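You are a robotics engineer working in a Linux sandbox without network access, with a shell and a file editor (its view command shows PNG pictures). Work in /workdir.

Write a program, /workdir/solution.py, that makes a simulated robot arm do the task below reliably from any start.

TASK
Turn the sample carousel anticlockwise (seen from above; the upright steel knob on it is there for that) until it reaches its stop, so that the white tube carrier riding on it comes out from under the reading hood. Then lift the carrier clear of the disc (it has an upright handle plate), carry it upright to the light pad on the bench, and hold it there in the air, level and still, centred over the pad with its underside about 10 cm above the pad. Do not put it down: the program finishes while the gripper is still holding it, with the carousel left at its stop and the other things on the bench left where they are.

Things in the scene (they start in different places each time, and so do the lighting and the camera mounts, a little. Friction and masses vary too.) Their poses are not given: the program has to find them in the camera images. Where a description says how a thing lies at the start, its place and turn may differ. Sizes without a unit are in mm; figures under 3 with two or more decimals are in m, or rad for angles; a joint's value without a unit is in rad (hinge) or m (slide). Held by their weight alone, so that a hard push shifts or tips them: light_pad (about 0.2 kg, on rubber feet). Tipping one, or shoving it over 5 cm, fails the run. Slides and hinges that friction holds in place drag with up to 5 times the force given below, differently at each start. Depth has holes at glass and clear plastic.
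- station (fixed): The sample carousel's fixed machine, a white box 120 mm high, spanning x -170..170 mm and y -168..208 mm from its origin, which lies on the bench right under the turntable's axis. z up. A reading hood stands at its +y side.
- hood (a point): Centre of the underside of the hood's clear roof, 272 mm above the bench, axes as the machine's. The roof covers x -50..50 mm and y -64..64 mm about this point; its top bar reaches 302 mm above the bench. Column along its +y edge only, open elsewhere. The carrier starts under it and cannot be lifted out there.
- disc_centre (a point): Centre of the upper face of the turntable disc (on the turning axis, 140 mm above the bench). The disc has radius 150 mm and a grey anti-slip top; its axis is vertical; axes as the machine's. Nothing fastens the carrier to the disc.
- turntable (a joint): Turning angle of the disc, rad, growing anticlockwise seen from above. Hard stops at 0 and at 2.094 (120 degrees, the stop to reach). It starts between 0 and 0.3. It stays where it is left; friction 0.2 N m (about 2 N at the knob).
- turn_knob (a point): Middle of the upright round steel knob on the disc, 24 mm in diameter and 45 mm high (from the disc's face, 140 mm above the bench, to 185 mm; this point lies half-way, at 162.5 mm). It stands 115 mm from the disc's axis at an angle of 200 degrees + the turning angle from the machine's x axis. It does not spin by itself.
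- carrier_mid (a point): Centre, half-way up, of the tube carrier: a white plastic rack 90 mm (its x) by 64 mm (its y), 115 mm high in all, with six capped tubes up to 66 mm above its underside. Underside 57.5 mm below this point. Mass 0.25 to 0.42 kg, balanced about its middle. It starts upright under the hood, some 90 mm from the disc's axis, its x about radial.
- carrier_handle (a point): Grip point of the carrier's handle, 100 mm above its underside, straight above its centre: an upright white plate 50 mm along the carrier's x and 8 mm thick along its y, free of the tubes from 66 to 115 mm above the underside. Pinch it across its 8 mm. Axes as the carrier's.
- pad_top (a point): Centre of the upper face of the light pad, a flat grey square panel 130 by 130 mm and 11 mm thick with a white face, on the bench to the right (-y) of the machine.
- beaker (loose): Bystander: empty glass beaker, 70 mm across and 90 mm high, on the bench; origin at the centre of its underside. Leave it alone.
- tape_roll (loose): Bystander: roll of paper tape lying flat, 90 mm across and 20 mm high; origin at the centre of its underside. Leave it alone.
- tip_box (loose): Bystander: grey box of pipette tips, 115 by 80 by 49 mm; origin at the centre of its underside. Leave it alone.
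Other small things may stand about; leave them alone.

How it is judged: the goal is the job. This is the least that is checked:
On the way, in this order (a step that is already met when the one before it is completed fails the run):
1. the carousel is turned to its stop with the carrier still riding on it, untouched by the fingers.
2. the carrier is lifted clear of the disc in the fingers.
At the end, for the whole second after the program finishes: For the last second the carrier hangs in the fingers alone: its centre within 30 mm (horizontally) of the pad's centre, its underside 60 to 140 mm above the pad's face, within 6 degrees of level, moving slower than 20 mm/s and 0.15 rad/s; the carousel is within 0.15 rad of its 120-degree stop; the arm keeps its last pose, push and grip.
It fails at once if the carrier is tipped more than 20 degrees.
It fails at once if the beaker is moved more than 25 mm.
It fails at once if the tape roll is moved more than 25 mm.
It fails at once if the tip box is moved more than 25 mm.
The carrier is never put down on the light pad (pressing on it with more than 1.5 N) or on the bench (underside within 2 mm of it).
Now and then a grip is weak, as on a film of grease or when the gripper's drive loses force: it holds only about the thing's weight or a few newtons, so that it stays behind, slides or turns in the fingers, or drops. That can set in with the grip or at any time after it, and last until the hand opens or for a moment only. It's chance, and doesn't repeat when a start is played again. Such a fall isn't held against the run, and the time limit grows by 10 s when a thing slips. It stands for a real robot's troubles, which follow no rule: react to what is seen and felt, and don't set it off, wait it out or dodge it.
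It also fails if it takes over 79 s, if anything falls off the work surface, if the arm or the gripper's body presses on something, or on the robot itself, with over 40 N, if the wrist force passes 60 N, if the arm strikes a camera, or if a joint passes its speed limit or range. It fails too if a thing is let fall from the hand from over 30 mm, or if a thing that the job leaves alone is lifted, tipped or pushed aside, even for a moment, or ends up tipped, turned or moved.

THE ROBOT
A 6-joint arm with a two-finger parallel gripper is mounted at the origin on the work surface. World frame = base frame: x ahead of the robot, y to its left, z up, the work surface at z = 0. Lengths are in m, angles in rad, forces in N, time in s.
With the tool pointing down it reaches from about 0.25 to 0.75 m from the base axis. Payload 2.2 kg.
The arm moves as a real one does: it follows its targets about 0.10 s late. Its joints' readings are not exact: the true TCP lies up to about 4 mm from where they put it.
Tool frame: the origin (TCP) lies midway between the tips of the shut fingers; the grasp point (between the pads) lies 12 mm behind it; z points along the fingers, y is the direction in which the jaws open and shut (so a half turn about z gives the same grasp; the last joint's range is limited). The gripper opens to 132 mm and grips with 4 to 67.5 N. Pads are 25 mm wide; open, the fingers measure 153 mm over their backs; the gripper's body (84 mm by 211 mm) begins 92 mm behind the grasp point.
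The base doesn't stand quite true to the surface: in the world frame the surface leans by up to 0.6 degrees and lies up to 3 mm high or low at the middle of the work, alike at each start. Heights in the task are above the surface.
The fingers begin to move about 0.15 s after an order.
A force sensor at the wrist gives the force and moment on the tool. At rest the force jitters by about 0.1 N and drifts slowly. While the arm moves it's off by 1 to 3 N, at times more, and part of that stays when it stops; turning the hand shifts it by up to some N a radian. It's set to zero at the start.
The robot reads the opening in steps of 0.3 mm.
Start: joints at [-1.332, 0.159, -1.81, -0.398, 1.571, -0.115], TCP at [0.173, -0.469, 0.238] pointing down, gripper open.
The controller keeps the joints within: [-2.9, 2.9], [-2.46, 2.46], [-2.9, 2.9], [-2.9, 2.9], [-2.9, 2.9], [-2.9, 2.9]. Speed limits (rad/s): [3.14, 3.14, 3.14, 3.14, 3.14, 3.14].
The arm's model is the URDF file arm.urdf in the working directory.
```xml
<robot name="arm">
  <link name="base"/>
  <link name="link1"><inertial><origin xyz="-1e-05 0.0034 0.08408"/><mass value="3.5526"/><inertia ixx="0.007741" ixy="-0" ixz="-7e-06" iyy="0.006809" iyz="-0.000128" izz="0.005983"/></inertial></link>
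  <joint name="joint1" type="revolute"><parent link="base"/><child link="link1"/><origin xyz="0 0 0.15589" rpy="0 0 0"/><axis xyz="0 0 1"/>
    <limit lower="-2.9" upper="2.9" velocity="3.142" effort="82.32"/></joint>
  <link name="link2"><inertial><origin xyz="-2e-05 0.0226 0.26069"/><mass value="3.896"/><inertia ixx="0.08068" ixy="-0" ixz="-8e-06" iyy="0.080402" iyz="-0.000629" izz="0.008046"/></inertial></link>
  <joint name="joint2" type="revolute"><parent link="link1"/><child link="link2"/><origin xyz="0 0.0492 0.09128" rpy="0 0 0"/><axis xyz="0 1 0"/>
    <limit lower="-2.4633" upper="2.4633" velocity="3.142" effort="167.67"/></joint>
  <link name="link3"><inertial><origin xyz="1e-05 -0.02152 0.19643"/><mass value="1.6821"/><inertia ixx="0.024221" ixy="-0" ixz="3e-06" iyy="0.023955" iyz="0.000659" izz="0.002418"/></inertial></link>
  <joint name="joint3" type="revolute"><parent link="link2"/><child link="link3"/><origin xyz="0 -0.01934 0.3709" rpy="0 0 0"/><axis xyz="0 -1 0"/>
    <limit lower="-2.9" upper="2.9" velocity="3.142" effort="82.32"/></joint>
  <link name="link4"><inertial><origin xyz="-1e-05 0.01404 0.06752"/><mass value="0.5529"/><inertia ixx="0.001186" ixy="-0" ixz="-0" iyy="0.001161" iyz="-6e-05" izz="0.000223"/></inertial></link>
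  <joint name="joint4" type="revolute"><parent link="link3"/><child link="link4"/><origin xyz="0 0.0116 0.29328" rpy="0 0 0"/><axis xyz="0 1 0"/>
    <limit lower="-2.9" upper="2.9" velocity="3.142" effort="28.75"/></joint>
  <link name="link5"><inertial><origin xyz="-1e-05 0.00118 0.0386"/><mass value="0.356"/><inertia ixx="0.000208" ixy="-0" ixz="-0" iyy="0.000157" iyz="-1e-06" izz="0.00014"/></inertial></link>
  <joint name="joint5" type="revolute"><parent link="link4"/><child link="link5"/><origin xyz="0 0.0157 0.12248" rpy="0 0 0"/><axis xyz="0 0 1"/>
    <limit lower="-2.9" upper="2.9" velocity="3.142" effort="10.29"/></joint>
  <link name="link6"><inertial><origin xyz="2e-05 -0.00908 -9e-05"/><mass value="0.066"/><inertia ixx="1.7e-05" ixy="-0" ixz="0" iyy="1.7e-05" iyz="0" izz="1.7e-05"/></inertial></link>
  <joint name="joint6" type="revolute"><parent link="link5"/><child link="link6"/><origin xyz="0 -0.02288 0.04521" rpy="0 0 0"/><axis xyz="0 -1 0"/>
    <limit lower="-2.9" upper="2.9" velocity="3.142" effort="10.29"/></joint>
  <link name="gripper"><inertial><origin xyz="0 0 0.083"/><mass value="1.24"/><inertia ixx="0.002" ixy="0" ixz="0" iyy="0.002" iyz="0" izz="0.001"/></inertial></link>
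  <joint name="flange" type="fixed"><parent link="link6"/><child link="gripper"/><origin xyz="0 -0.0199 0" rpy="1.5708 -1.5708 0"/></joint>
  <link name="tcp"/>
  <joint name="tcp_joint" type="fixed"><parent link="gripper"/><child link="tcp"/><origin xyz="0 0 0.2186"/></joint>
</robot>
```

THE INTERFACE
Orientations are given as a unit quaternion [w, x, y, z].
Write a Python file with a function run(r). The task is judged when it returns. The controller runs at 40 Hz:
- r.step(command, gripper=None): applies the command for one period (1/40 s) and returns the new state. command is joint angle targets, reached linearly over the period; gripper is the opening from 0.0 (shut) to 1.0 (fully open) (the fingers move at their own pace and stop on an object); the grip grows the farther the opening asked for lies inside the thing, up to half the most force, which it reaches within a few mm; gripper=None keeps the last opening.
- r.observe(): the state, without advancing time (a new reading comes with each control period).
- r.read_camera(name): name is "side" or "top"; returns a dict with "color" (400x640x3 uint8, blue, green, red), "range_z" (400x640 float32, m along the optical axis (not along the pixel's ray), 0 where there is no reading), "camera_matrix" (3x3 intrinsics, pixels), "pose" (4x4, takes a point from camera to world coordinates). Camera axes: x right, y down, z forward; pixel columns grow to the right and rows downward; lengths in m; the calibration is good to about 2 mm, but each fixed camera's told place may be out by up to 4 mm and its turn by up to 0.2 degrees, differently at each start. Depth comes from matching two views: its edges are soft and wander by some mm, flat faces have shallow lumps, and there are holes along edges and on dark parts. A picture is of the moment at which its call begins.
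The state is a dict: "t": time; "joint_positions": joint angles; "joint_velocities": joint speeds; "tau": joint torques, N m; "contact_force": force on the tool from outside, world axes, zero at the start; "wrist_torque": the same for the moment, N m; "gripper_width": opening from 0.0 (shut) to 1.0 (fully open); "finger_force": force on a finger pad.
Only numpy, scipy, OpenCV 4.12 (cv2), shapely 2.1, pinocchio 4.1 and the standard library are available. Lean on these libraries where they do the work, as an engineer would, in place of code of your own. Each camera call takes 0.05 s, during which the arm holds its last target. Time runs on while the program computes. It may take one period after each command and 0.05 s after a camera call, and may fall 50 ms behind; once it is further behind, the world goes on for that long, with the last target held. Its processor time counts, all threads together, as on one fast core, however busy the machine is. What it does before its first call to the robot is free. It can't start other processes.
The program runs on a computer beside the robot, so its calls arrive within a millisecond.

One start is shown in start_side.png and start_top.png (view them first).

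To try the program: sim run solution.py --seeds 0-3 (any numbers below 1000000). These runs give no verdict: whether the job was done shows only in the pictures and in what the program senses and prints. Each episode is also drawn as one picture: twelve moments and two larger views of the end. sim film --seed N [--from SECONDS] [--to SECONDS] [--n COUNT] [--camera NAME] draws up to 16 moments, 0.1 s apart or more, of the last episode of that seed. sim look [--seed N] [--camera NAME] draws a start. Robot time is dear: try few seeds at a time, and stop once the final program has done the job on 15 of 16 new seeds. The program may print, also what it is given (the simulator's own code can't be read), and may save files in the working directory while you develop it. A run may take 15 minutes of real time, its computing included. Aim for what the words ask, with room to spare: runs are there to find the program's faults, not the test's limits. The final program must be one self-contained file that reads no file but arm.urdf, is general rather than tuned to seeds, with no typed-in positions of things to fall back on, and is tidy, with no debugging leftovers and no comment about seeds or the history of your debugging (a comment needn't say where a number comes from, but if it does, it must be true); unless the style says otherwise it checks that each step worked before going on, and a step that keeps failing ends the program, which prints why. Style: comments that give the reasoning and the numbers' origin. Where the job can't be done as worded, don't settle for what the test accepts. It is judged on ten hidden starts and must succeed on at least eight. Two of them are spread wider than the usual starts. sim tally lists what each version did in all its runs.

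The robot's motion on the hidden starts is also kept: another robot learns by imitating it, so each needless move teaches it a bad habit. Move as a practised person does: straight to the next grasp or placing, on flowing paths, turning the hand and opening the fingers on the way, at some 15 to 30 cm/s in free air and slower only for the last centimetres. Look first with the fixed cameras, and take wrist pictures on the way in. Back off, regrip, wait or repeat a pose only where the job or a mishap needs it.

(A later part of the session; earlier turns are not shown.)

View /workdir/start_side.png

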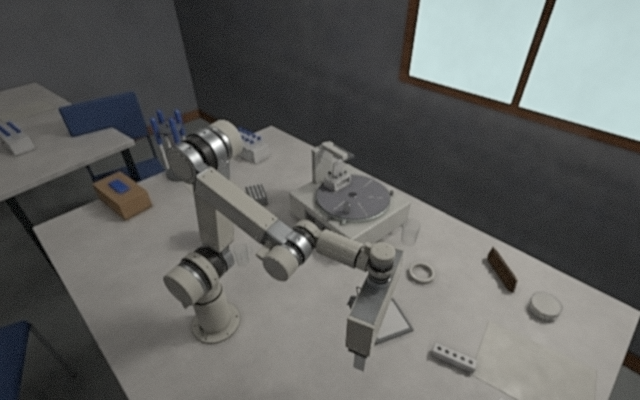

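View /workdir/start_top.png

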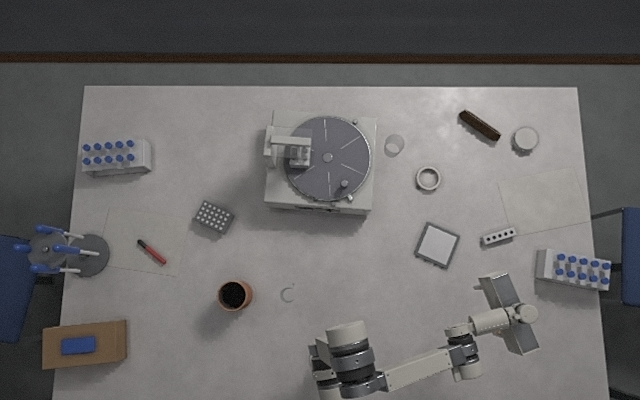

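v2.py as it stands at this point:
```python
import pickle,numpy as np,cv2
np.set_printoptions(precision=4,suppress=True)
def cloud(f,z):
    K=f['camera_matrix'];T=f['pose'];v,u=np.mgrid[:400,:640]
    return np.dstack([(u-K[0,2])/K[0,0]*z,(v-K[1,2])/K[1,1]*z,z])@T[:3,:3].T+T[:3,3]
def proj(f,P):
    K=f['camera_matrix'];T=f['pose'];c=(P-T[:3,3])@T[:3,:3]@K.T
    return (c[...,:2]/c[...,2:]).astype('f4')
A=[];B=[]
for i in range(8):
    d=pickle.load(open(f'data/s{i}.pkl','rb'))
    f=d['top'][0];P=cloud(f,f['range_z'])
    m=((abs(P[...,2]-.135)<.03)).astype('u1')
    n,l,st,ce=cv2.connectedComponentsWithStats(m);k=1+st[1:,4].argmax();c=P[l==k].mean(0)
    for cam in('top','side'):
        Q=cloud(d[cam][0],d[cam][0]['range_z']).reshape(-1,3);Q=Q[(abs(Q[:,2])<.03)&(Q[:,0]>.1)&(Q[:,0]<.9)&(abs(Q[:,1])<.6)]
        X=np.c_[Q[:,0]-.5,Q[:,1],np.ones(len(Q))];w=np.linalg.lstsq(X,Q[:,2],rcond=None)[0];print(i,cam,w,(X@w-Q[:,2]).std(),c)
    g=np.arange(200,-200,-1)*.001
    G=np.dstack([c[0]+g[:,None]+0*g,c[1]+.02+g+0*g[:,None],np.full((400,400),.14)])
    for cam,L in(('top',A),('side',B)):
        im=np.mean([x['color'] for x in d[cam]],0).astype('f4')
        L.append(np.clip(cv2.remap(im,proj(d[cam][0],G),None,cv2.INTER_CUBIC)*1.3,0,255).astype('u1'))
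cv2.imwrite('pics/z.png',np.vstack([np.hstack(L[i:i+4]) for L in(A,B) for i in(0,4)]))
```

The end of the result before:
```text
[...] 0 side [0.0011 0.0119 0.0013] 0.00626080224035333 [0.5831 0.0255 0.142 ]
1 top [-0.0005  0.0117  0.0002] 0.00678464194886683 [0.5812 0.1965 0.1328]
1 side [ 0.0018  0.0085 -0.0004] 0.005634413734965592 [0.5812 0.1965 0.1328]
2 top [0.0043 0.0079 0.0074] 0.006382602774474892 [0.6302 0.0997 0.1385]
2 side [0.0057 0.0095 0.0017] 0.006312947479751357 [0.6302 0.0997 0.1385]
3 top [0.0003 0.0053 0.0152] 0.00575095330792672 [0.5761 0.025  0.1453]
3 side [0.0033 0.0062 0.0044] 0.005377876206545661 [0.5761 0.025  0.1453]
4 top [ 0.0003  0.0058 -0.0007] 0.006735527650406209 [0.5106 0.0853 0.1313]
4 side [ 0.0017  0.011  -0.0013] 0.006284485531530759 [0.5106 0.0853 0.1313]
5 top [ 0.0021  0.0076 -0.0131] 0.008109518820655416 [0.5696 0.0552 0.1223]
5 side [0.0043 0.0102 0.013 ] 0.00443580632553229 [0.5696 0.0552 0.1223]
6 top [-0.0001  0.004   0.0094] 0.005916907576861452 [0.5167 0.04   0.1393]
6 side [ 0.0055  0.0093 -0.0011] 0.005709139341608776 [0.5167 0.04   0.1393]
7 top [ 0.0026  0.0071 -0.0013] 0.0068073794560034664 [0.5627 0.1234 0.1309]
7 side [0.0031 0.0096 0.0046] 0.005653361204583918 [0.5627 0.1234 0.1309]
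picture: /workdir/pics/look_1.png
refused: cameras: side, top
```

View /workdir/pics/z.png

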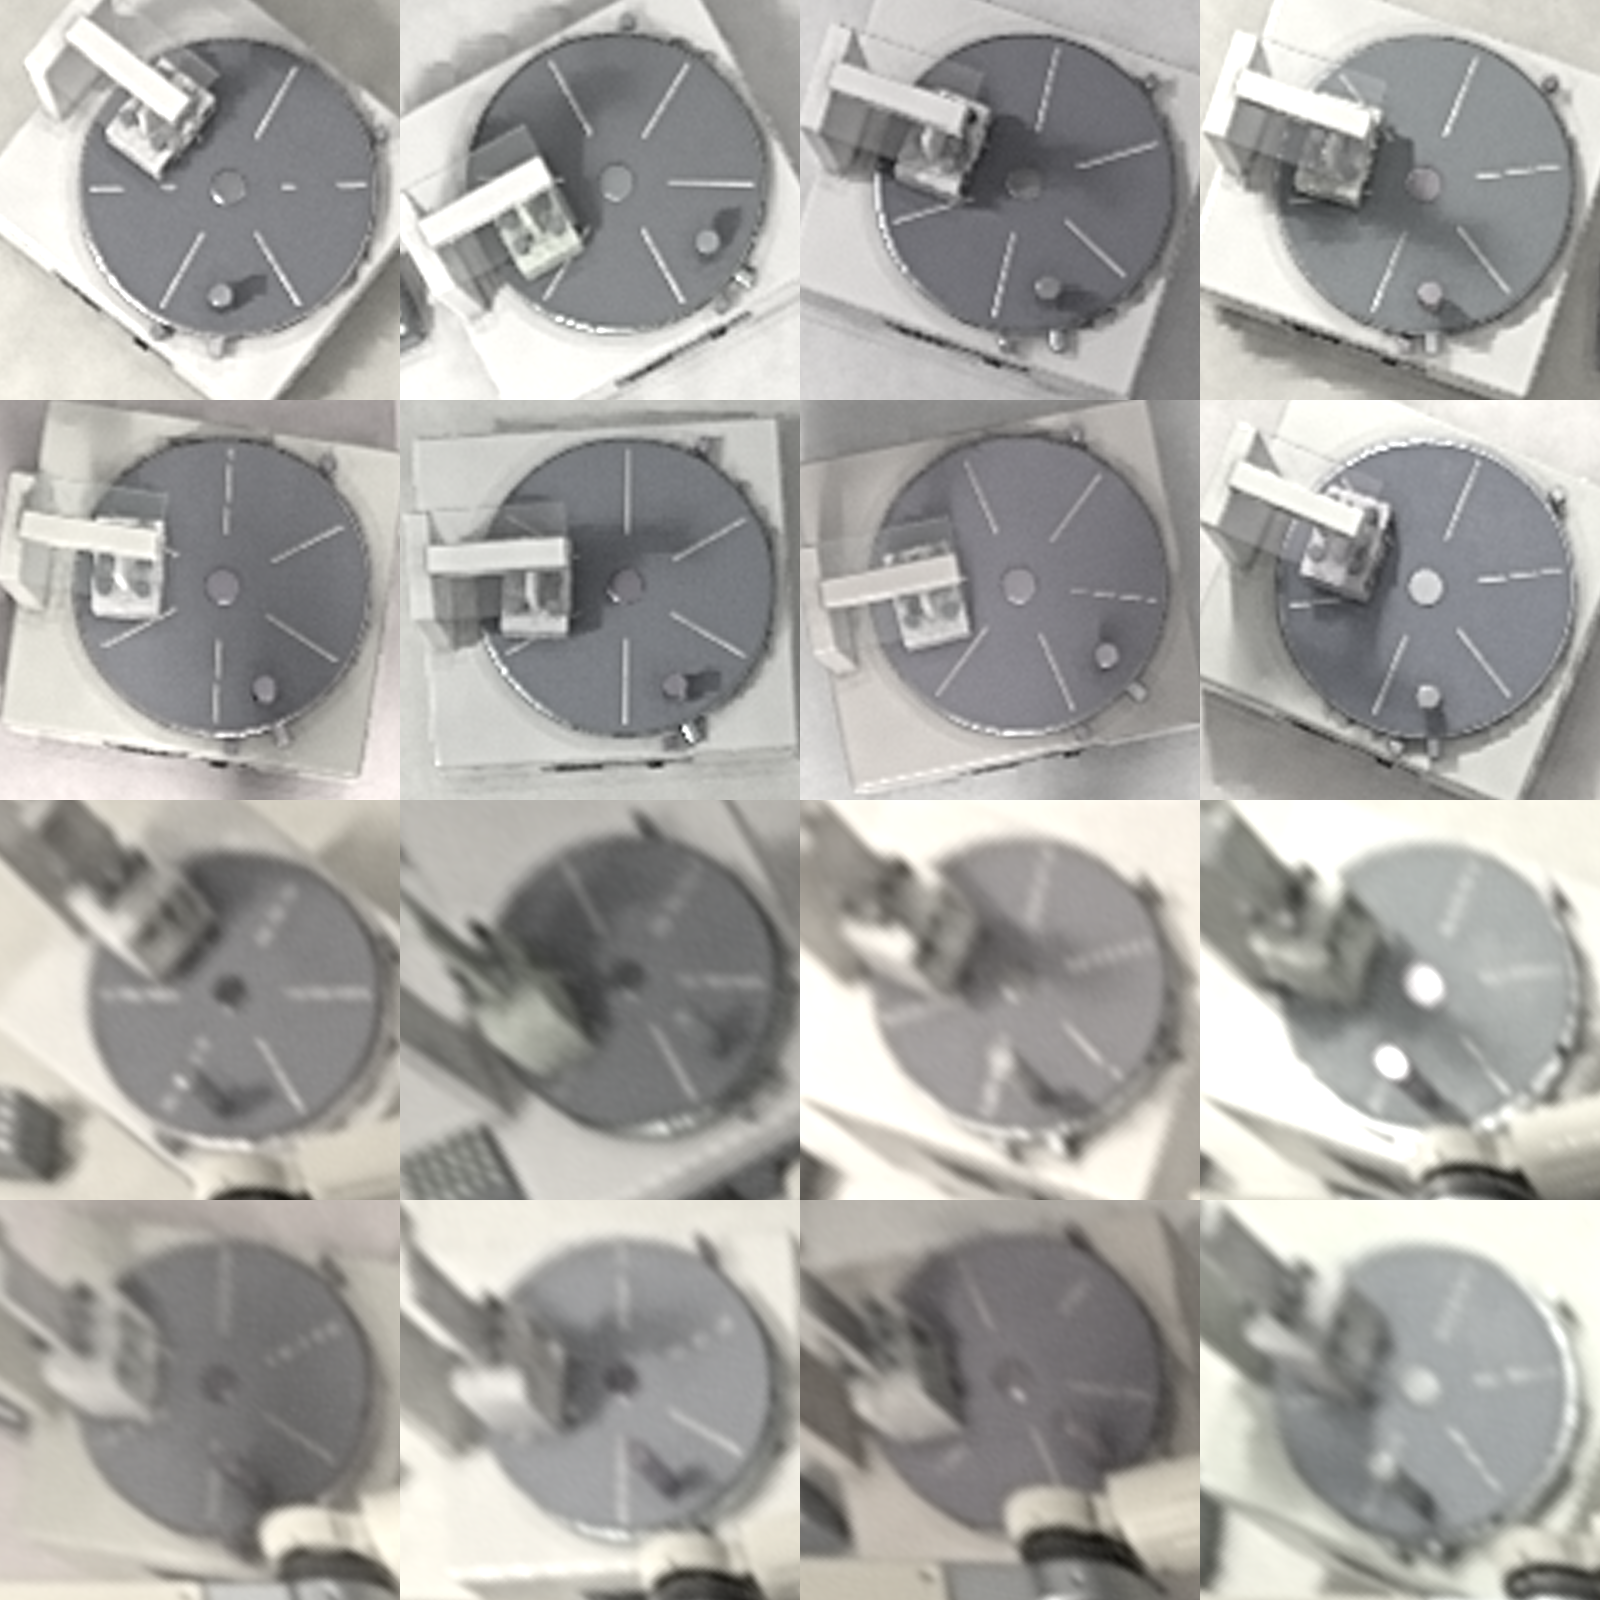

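```bash
cd /workdir; cat > v3.py <<'E'
import pickle,numpy as np,cv2
exec(open('v2.py').read().split('A=[]')[0])
A=[];B=[]
for i in range(8):
    d=pickle.load(open(f'data/s{i}.pkl','rb'))
    f=d['top'][0];P=cloud(f,f['range_z'])
    m=(P[...,2]>.26)&(P[...,2]<.34)&(P[...,0]>.35)&(abs(P[...,1]-.2)<.3)
    c=P[m].mean(0);c[2]=.21;c[1]-=.03
    for cam,L in(('top',A),('side',B)):
        im=np.mean([x['color'] for x in d[cam]],0).astype('f4')
        u,v=proj(d[cam][0],c).astype(int)
        L.append(np.clip(cv2.resize(im[v-25:v+25,u-25:u+25],None,fx=8,fy=8,interpolation=cv2.INTER_CUBIC)*1.5-60,0,255).astype('u1'))
    print((d['top'][0]['color']*1.-d['top'][1]['color']).std())
cv2.imwrite('pics/z.png',np.vstack([np.hstack(L[i:i+4]) for L in(A,B) for i in(0,4)]))
print(cv2.imread('pics/look_1.png').shape)
E
python3 v3.py
```

View /workdir/pics/z.png

```text
2.7519140980393395
2.717664093330781
2.895632608415621
2.7424889901877454
2.687980964588198
2.957397701034179
2.795821208291517
2.68425639918361
(400, 640, 3)
```

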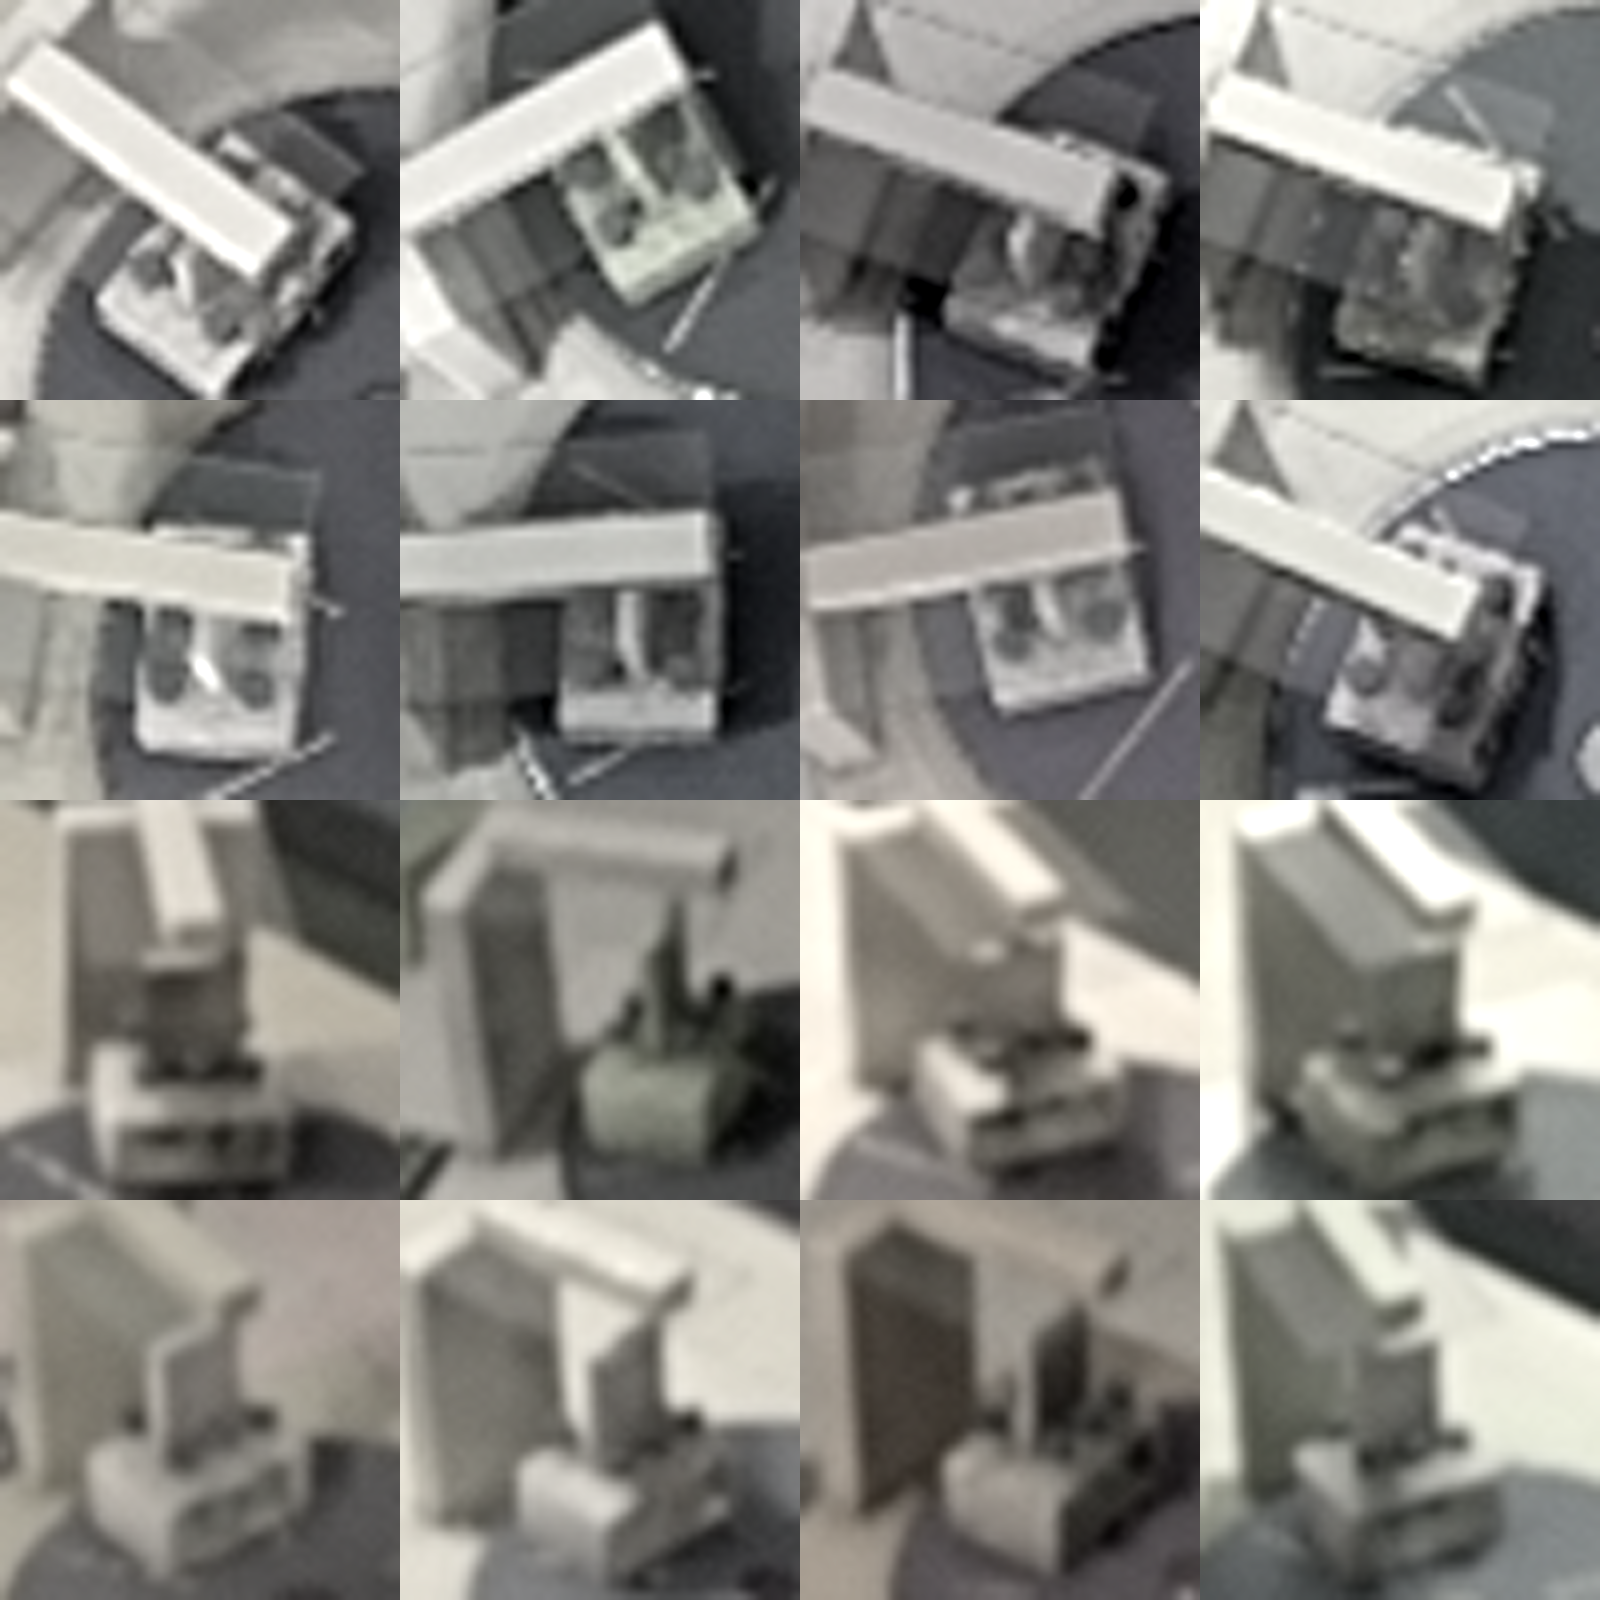

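```bash
cd /workdir; cat > p1.py <<'E'
import cv2
import numpy as np
import pinocchio as pin
from scipy.optimize import minimize
from shapely.geometry import LineString, Point

cv2.setNumThreads(1)  # processor time counts for all threads together

# Sizes from the task description (m, rad); heights are above the bench.
BOX_TOP, BOX_X, BOX_Y = 0.120, (-0.170, 0.170), (-0.168, 0.208)
HOOD_TOP = 0.302
DISC_TOP, DISC_RADIUS = 0.140, 0.150
KNOB_TOP, KNOB_ORBIT, KNOB_WIDTH, KNOB_PHASE = 0.185, 0.115, 0.024, np.radians(200)
STOP_ANGLE = 2.094
PAD_TOP, PAD_HALF = 0.011, 0.065
# Sizes read off the camera pictures.
SPOKE_SPAN = (0.060, 0.130)  # six white lines on the disc, the first along its x axis
PAD_FACE_HALF = 0.053        # the white face inside the pad's grey frame


class Failure(Exception):
    """A step could not be done; the message says why."""


def wrap(angle, period=2 * np.pi):
    return (angle + period / 2) % period - period / 2


def heading(angle):
    return np.stack([np.cos(angle), np.sin(angle)], -1)


def bearing(vector):
    return np.arctan2(vector[..., 1], vector[..., 0])


def turned(xy, angle):
    c, s = np.cos(angle), np.sin(angle)
    return np.asarray(xy) @ np.array([[c, s], [-s, c]])


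def grid(centre, half, step):
    ticks = np.arange(-half, half + step / 2, step)
    return centre + np.stack(np.meshgrid(ticks, ticks, indexing="ij"), -1)


def climb(score, start, steps):
    """Local maximum of score near start; steps set the scale of each parameter."""
    n = len(start)
    best = minimize(lambda u: -score(start + u * steps), np.zeros(n), method="Nelder-Mead",
                    options=dict(initial_simplex=np.vstack([np.zeros(n), np.eye(n)]),
                                 xatol=0.05, fatol=np.inf, maxfev=150))
    return start + best.x * steps, -best.fun


class View:
    def __init__(self, frames, slope=None):
        self.K, self.pose = frames[0]["camera_matrix"], frames[0]["pose"]
        grey = np.mean([cv2.cvtColor(f["color"], cv2.COLOR_BGR2GRAY) for f in frames], 0, np.float32)
        self.shade = np.log(grey + 10)
        ranges = np.array([f["range_z"] for f in frames])
        count = (ranges > 0).sum(0, dtype=np.float32)
        depth = ranges.sum(0) / np.where(count > 0, count, np.nan)
        v, u = np.indices(depth.shape, np.float32)
        to_world = (self.pose[:3, :3] @ np.linalg.inv(self.K)).astype(np.float32)
        rays = cv2.transform(cv2.merge([u * depth, v * depth, depth]), to_world)
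        eye = self.pose[:3, 3].astype(np.float32)
        some = rays[::4, ::4].reshape(-1, 3) + eye
        some = some[(np.abs(some - [*WORK_MIDDLE, 0]) < [0.4, 0.6, 0.04]).all(1)]
        for tolerance in (0.02, 0.012, 0.012):
            terms = np.c_[some[:, :2] - WORK_MIDDLE, np.ones(len(some))]
            plane = np.linalg.lstsq(terms, some[:, 2], rcond=None)[0]
            some = some[np.abs(terms @ plane - some[:, 2]) < tolerance]
        self.slope = plane[:2] if slope is None else slope
        points = rays * np.float32(eye[2] / (eye[2] - plane[2])) + eye
        self.xy = points[..., :2]
        self.height = (points[..., 2] - self.bench(self.xy)).astype(np.float32)

    def bench(self, xy):
        return (xy - WORK_MIDDLE) @ self.slope

    def pixels(self, xy, height):
        world = np.concatenate([xy, (self.bench(xy) + height)[..., None]], -1)
        image = (world - self.pose[:3, 3]) @ (self.pose[:3, :3] @ self.K.T)
        return (image[..., :2] / image[..., 2:]).astype(np.float32)

    def sample(self, image, xy, height):
        uv = self.pixels(xy, height)
        values = cv2.remap(image, uv.reshape(-1, uv.shape[-2], 2), None, cv2.INTER_LINEAR,
                           borderMode=cv2.BORDER_REPLICATE)
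        return values.reshape(uv.shape[:-1])

    def shade_at(self, xy, height):
        return self.sample(self.shade, xy, height)

WORK_MIDDLE = np.array([0.5, 0.0])

def find_machine(view):
    level = np.abs(view.height - (BOX_TOP + DISC_TOP) / 2) < 0.03
    level = cv2.morphologyEx(level.astype(np.uint8), cv2.MORPH_OPEN, np.ones((3, 3), np.uint8))
    count, labels, stats, _ = cv2.connectedComponentsWithStats(level)
    for label in 1 + np.argsort(-stats[1:, cv2.CC_STAT_AREA])[:3]:
        middle, size, degrees = cv2.minAreaRect(view.xy[labels == label])
        if np.abs(np.sort(size) - [np.ptp(BOX_X), np.ptp(BOX_Y)]).max() > 0.05:
            continue
        hood = view.xy[np.abs(view.height - HOOD_TOP) < 0.03] - middle
        hood = hood[np.linalg.norm(hood, axis=1) < 0.2]
        if len(hood) < 30:
            continue
        rough = bearing(hood.mean(0)) - np.pi / 2
        yaw = rough + wrap(np.radians(degrees) - rough, np.pi / 2)
        return middle - turned([0, np.mean(BOX_Y)], yaw), yaw
    raise Failure("the machine is not in the picture")


def rim_score(view, centres):
    around = heading(np.linspace(0, 2 * np.pi, 90, endpoint=False))
    inner, outer = (view.shade_at(centres[..., None, :] + (DISC_RADIUS + d) * around, DISC_TOP)
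                    for d in (-0.005, 0.004))
    return np.clip(outer - inner, -0.1, 0.3).mean(-1)


def spoke_score(view, centre, angles):
    along = heading(np.add.outer(angles, np.arange(6) * np.pi / 3))[..., None, :]
    line = centre + along * np.linspace(*SPOKE_SPAN, 20)[:, None]
    on, left, right = (view.shade_at(line + d * turned(along, np.pi / 2), DISC_TOP)
                       for d in (0, 0.005, -0.005))
    return np.clip(on - np.maximum(left, right), 0, 0.5).mean((-2, -1))


def find_disc(view, near):
    centres = grid(near, 0.03, 0.002).reshape(-1, 2)
    centre = centres[rim_score(view, centres).argmax()]
    angles = np.radians(np.arange(0, 60, 0.5))
    angle = angles[spoke_score(view, centre, angles).argmax()]
    fit, score = climb(lambda p: spoke_score(view, p[:2], p[2]), np.r_[centre, angle], [0.002, 0.002, 0.015])
    print('disc',(centre-near)*1e3,(fit[:2]-centre)*1e3,score,rim_score(view,centre))
    return fit[:2], fit[2]


def refine_yaw(view, centre, yaw):
    """hood's top bar"""
    def score(yaws):
        out = []
        for y in yaws:
            pts = np.stack(np.meshgrid([-0.0155,-0.0085,0.0085,0.0155], np.linspace(0.07,0.18,20), indexing='ij'),-1)
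            s = view.shade_at(centre + turned(pts, y), HOOD_TOP)
            out.append(np.clip([s[1]-s[0], s[2]-s[3]], -0.3, 0.3).mean())
        return np.array(out)
    yaws = yaw + np.radians(np.arange(-6,6,.2))
    return yaws[score(yaws).argmax()]


def pad_score(view, centre, angle):
    side = np.linspace(-0.045, 0.045, 10)
    def ring(half):
        edge = np.c_[np.full_like(side, half), side]
        return np.concatenate([turned(edge, angle + k * np.pi / 2) for k in range(4)])
    face, frame, bench = view.shade_at(centre + np.array([ring(h) for h in
        (PAD_FACE_HALF - 0.004, (PAD_FACE_HALF + PAD_HALF) / 2, PAD_HALF + 0.006)]), PAD_TOP)
    return (np.clip(face - frame, -0.4, 0.4).mean() + np.clip(bench - frame, -0.2, 0.2).mean())


def find_pad(view, axis, yaw):
    step = 0.005
    xy = grid(axis + [0, -0.3], 0.55, step)
    picture = view.shade_at(xy, PAD_TOP)
    patch = grid(np.zeros(2), 0.09, step)
    margin = len(patch) // 2
    xy = xy[margin:-margin, margin:-margin]
    allowed = (np.abs(view.sample(view.height, xy, PAD_TOP) - PAD_TOP) > 0.03) | (np.linalg.norm(xy, axis=-1) > 0.85)
    found = []
    for angle in np.radians(np.arange(0, 90, 7.5)):
        reach = np.abs(turned(patch, -angle)).max(-1)
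        face, frame = reach < PAD_FACE_HALF, (reach >= PAD_FACE_HALF) & (reach < PAD_HALF)
        bench = (reach >= PAD_HALF) & (reach < PAD_HALF + 0.012)
        template = 0.6 * face / face.sum() + 0.4 * bench / bench.sum() - frame / frame.sum()
        match = cv2.matchTemplate(picture, template.astype(np.float32), cv2.TM_CCOEFF_NORMED)
        match[allowed] = -1
        found.append((match.max(), *xy.reshape(-1, 2)[match.argmax()], angle))
    fit, score = climb(lambda p: pad_score(view, p[:2], p[2]), np.array(max(found)[1:]), [0.003, 0.003, 0.05])
    print('pad', np.array(max(found)), fit, score)
    return fit
E
cat > t1.py <<'E'
from p1 import *
import pickle,time
np.set_printoptions(precision=3,suppress=True)
ims=[]
for i in range(8):
    d=pickle.load(open(f'data/s{i}.pkl','rb'))
    t=time.process_time();v=View(d['top'][:2]);t1=time.process_time()
    c,yaw0=find_machine(v);c,a=find_disc(v,c);yaw=refine_yaw(v,c,yaw0);pad=find_pad(v,c,yaw)
    turn=.15+wrap(a-yaw-.15,np.pi/3)
    print(i,c,np.degrees([yaw0,yaw]),'turn',turn,t1-t,time.process_time()-t1)
    ka=yaw+turn+KNOB_PHASE
    an=ka+np.radians(np.arange(-60,61,1));h=v.sample(v.height,c+KNOB_ORBIT*heading(an),.17);print('  bump',np.nanargmax(h)-60,np.nanmax(h)-np.nanmedian(h),np.nanmedian(h))
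    s=View(d['side'][:2],v.slope);cs,_=find_disc(s,c);print('  side',(cs-c)*1e3)
    im=cv2.resize(d['top'][0]['color'],None,fx=3,fy=3,interpolation=cv2.INTER_CUBIC)
    def dr(xy,h): cv2.polylines(im,[((v.pixels(xy,h)*3+1)*16).astype('i4')],True,(0,0,255),1,cv2.LINE_AA,4)
    o=heading(np.linspace(0,6.28,60));dr(c+.15*o,.14);dr(c+.115*heading(ka)+.012*o,.185)
    dr(c+turned([[-.17,-.168],[.17,-.168],[.17,.208],[-.17,.208]],yaw),.12)
    dr(c+turned([[-.012,.05],[.012,.05],[.012,.19],[-.012,.19]],yaw),.302)
    dr(pad[:2]+turned(.065*np.array([[-1,-1],[1,-1],[1,1],[-1,1]]),pad[2]),.011)
    ims.append(im[290:840,590:1450])
cv2.imwrite('pics/z.png',np.vstack([np.hstack(ims[i:i+2]) for i in range(0,8,2)]))
E
python3 t1.py
```

View /workdir/pics/z.png

```text
disc [ 0. -6.] [-0.99   4.145] 0.21693849563598633 0.24670643
pad [ 0.769  0.567 -0.368  0.131] [ 0.567 -0.368  0.131] 0.6000000238418579
0 [0.597 0.017] [-38.183 -37.183] turn 0.14023556562604675 0.032228667999999905 0.04214346300000016
  bump 4 0.037376866 0.14215948
disc [-6. -8.] [-0.922  4.568] 0.04138246923685074 0.17132477
  side [-6.922 -3.432]
disc [ 2. -4.] [-1.325  2.599] 0.23366791009902954 0.24621603
pad [ 0.726  0.345 -0.29   0.   ] [ 0.343 -0.292  0.056] 0.6000000238418579
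1 [0.6 0.2] [29.5 29.9] turn -0.01930063005268004 0.015485763999999902 0.03358554700000016
  bump 2 0.039098486 0.13859902
disc [-10. -28.] [1.147 0.865] 0.008653947152197361 0.17845856
  side [ -8.853 -27.135]
disc [-2. -8.] [2.651 4.051] 0.23991480469703674 0.24909164
pad [ 0.757  0.408 -0.43   1.44 ] [ 0.408 -0.43   1.44 ] 0.6000000238418579
2 [0.648 0.095] [-19.204 -17.804] turn 0.07829685070501433 0.009814436000000093 0.03759241599999985
  bump 7 0.032916337 0.1378994
disc [0. 0.] [ 0.134 -0.042] 0.018295077607035637 0.13782763
  side [ 0.134 -0.042]
disc [-2. -4.] [3.969 3.721] 0.18876011669635773 0.22873512
pad [ 0.495  0.483 -0.234  1.44 ] [ 0.482 -0.235  1.532] 0.5986802577972412
3 [0.593 0.021] [-19.571 -19.171] turn -0.05456787906928942 0.006577176999999823 0.03865362600000011
  bump 3 0.032877058 0.14320342
disc [-12. -16.] [-8.184  2.259] 0.010773737914860249 0.1223479
  side [-20.184 -13.741]
disc [4. 0.] [-2.981 -1.696] 0.1911001205444336 0.23601034
pad [ 0.717  0.45  -0.327  0.262] [ 0.45  -0.327  0.262] 0.6000000238418579
4 [0.525 0.083] [-8.812 -7.812] turn 0.07841808958112104 0.008640986999999933 0.03354967700000011
  bump 4 0.0316647 0.1404443
disc [-2.  0.] [2.407 2.864] 0.025168268010020256 0.15004003
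  side [0.407 2.864]
disc [ 0. -2.] [0.314 3.514] 0.19910286366939545 0.24576607
pad [ 0.768  0.454 -0.331  0.   ] [ 0.454 -0.331  0.05 ] 0.6000000238418579
5 [0.584 0.049] [2.707 4.307] turn -0.08243207522311755 0.013157625000000062 0.03576054599999989
  bump 3 0.03441088 0.1421114
disc [ 2. -2.] [0.55  6.084] 0.021777058020234108 0.14106606
  side [2.55  4.084]
disc [8. 0.] [-5.702 -0.904] 0.14684300124645233 0.18791674
pad [ 0.662  0.383 -0.288  1.047] [ 0.384 -0.286  1.084] 0.6000000238418579
6 [0.533 0.042] [10.832 12.632] turn 0.1899923281511849 0.01303586499999998 0.03522260700000013
  bump 6 0.038730234 0.14037056
disc [2. 0.] [3.517 6.914] 0.02403233014047146 0.1281185
  side [5.517 6.914]
disc [-10.  -4.] [7.888 1.383] 0.1917172223329544 0.20723097
pad [ 0.705  0.5   -0.317  0.   ] [ 0.497 -0.317  0.056] 0.6000000238418579
7 [0.575 0.118] [-21.805 -22.805] turn 0.007790505157086097 0.006985687000000018 0.035807015999999914
  bump 2 0.038060844 0.14192079
disc [-4. 10.] [ 5.91  -1.233] 0.01444310788065195 0.1336392
  side [1.91  8.767]
```

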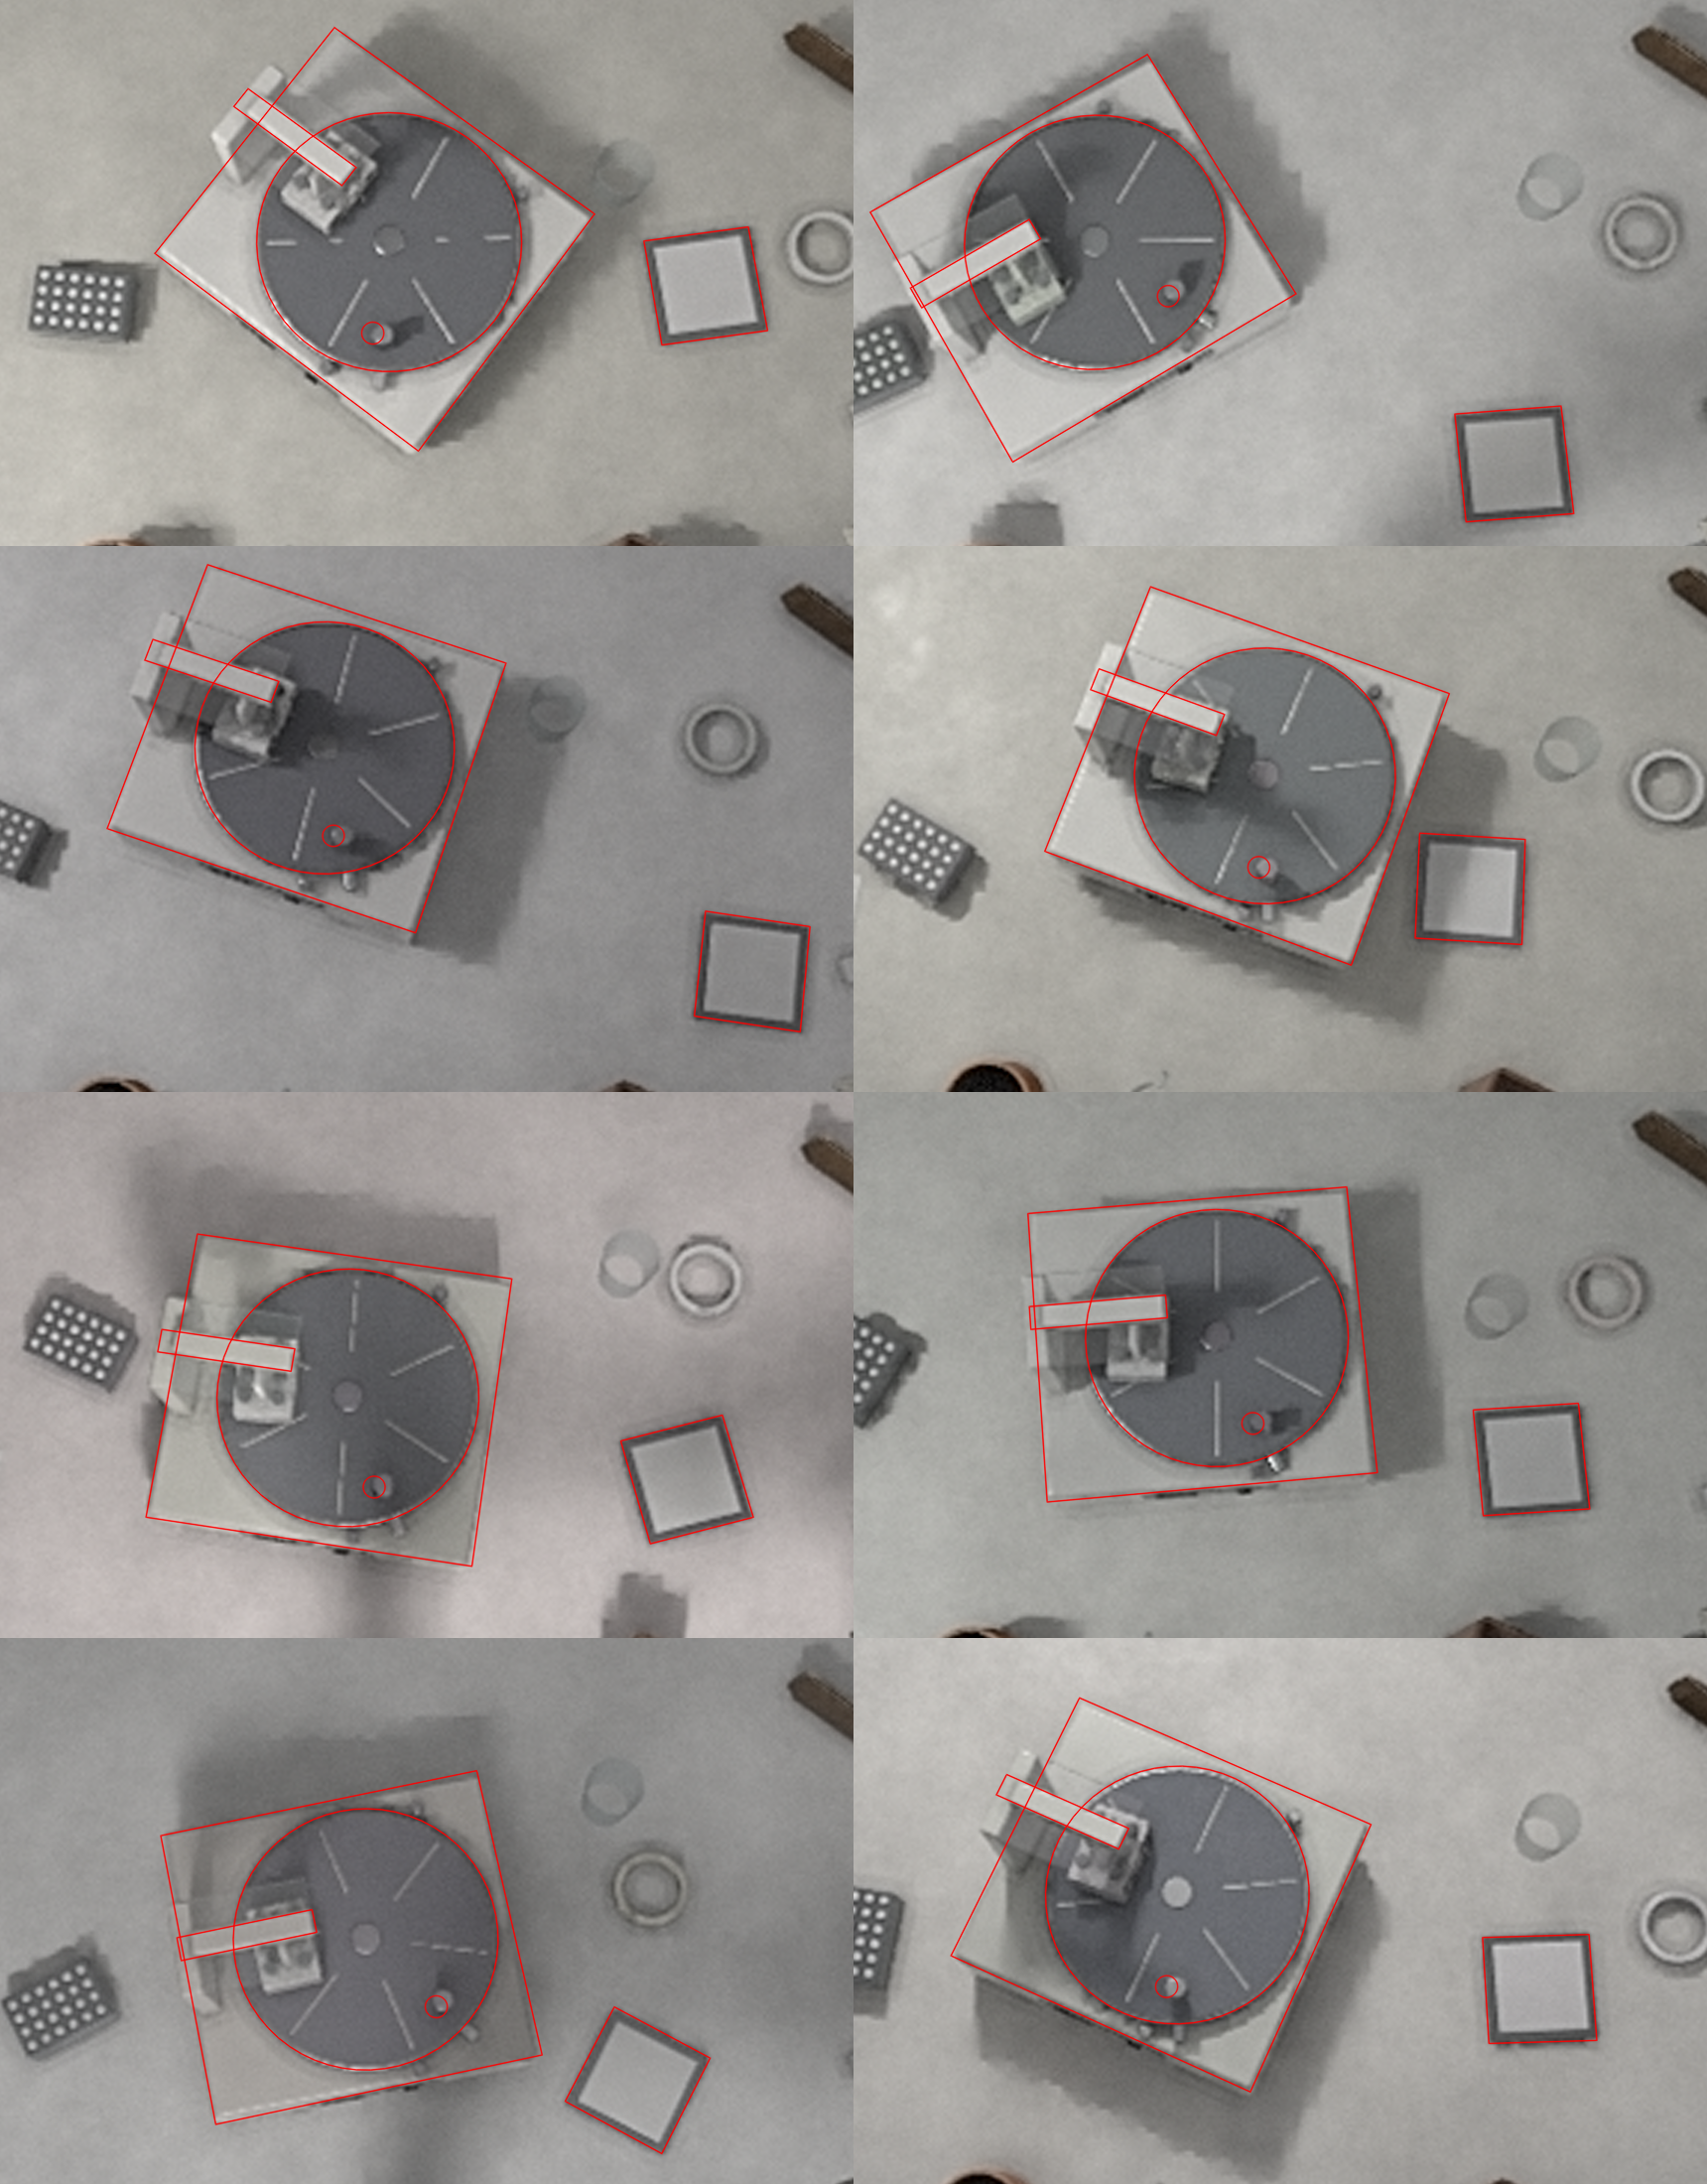

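```bash
cd /workdir; python3 - <<'E'
s=open('p1.py').read()
s=s.replace("for d in (-0.005, 0.004))\n    return np.clip(outer - inner, -0.1, 0.3).mean(-1)","for d in (-0.004, 0.002))\n    return np.tanh((outer - inner) / 0.5).mean(-1)")
s=s.replace("np.clip([s[1]-s[0], s[2]-s[3]], -0.3, 0.3).mean()","np.tanh(np.array([s[1]-s[0], s[2]-s[3]])/.4).mean()").replace("[-0.0155,-0.0085,0.0085,0.0155]","[-0.014,-0.010,0.010,0.014]")
s=s.replace("(np.clip(face - frame, -0.4, 0.4).mean() + np.clip(bench - frame, -0.2, 0.2).mean())","np.tanh(np.array([face - frame, bench - frame]) / 0.5).mean()")
open('p1.py','w').write(s)
E
cat > t2.py <<'E'
from p1 import *
import pickle,time
np.set_printoptions(precision=3,suppress=True)
A=[];B=[]
for i in range(8):
    d=pickle.load(open(f'data/s{i}.pkl','rb'))
    v=View(d['top'][:2])
    c,yaw0=find_machine(v);c,a=find_disc(v,c);yaw=refine_yaw(v,c,yaw0);find_pad(v,c,yaw)
    turn=.15+wrap(a+np.radians(5)-yaw-.15,np.pi/3);print(i,np.degrees([yaw0,yaw]),turn)
    ka=yaw+turn+KNOB_PHASE
    A.append(v.shade_at(c+turned(grid(np.array([.115,0]),.03,.0002),ka),.185))
    B.append(v.shade_at(c+turned(grid(np.array([0,0]),.225,.0005),yaw),.14))
A.append(np.mean(A,0))
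def u(x): return cv2.cvtColor(cv2.normalize(np.exp(x),None,0,255,cv2.NORM_MINMAX).astype('u1'),8)
A=[cv2.circle(u(a),(150,150),60,(0,0,255)) for a in A]
cv2.imwrite('pics/z.png',np.hstack([np.vstack([np.hstack(A[i:i+3]) for i in(0,3,6)])[:901],u(np.mean(B,0))]))
E
python3 t2.py
```

View /workdir/pics/z.png

```text
disc [-2. -6.] [0.959 4.079] 0.21647478640079498 0.42609814
pad [ 0.769  0.567 -0.368  0.131] [ 0.569 -0.368  0.138] 0.7977197766304016
0 [-38.183 -37.583] 0.23525593759533311
disc [ 2. -4.] [-1.325  2.599] 0.23366791009902954 0.445126
pad [ 0.726  0.345 -0.29   0.   ] [ 0.342 -0.292  0.05 ] 0.8322864770889282
1 [29.5 29.5] 0.07494714955501378
disc [ 0. -8.] [0.687 3.911] 0.24013538658618927 0.43618888
pad [ 0.754  0.408 -0.43   1.44 ] [ 0.407 -0.43   1.458] 0.8365898132324219
2 [-19.204 -18.004] 0.16856292136969683
disc [-2. -4.] [3.969 3.721] 0.18876011669635773 0.34551337
pad [ 0.495  0.483 -0.234  1.44 ] [ 0.482 -0.235  1.515] 0.6935982704162598
3 [-19.571 -18.971] 0.02920792502643829
disc [4. 0.] [-2.981 -1.696] 0.1911001205444336 0.39097625
pad [ 0.717  0.45  -0.327  0.262] [ 0.45  -0.326  0.266] 0.8343267440795898
4 [-8.812 -7.812] 0.16568455218083786
disc [ 0. -2.] [0.314 3.514] 0.19910286366939545 0.42350066
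pad [ 0.768  0.454 -0.331  0.   ] [ 0.453 -0.334  0.059] 0.8443039059638977
5 [2.707 4.107] 0.008325045880587606
disc [ 6. -2.] [-3.718  1.016] 0.14676529169082642 0.31855103
pad [ 0.661  0.383 -0.289  1.047] [ 0.383 -0.287  1.112] 0.6936875581741333
6 [10.832 12.632] 0.27695005349147916
disc [-10.  -4.] [7.888 1.383] 0.1917172223329544 0.34586918
pad [ 0.705  0.5   -0.317  0.   ] [ 0.498 -0.32   0.073] 0.8067373037338257
7 [-21.805 -22.805] 0.0950569677568027
```

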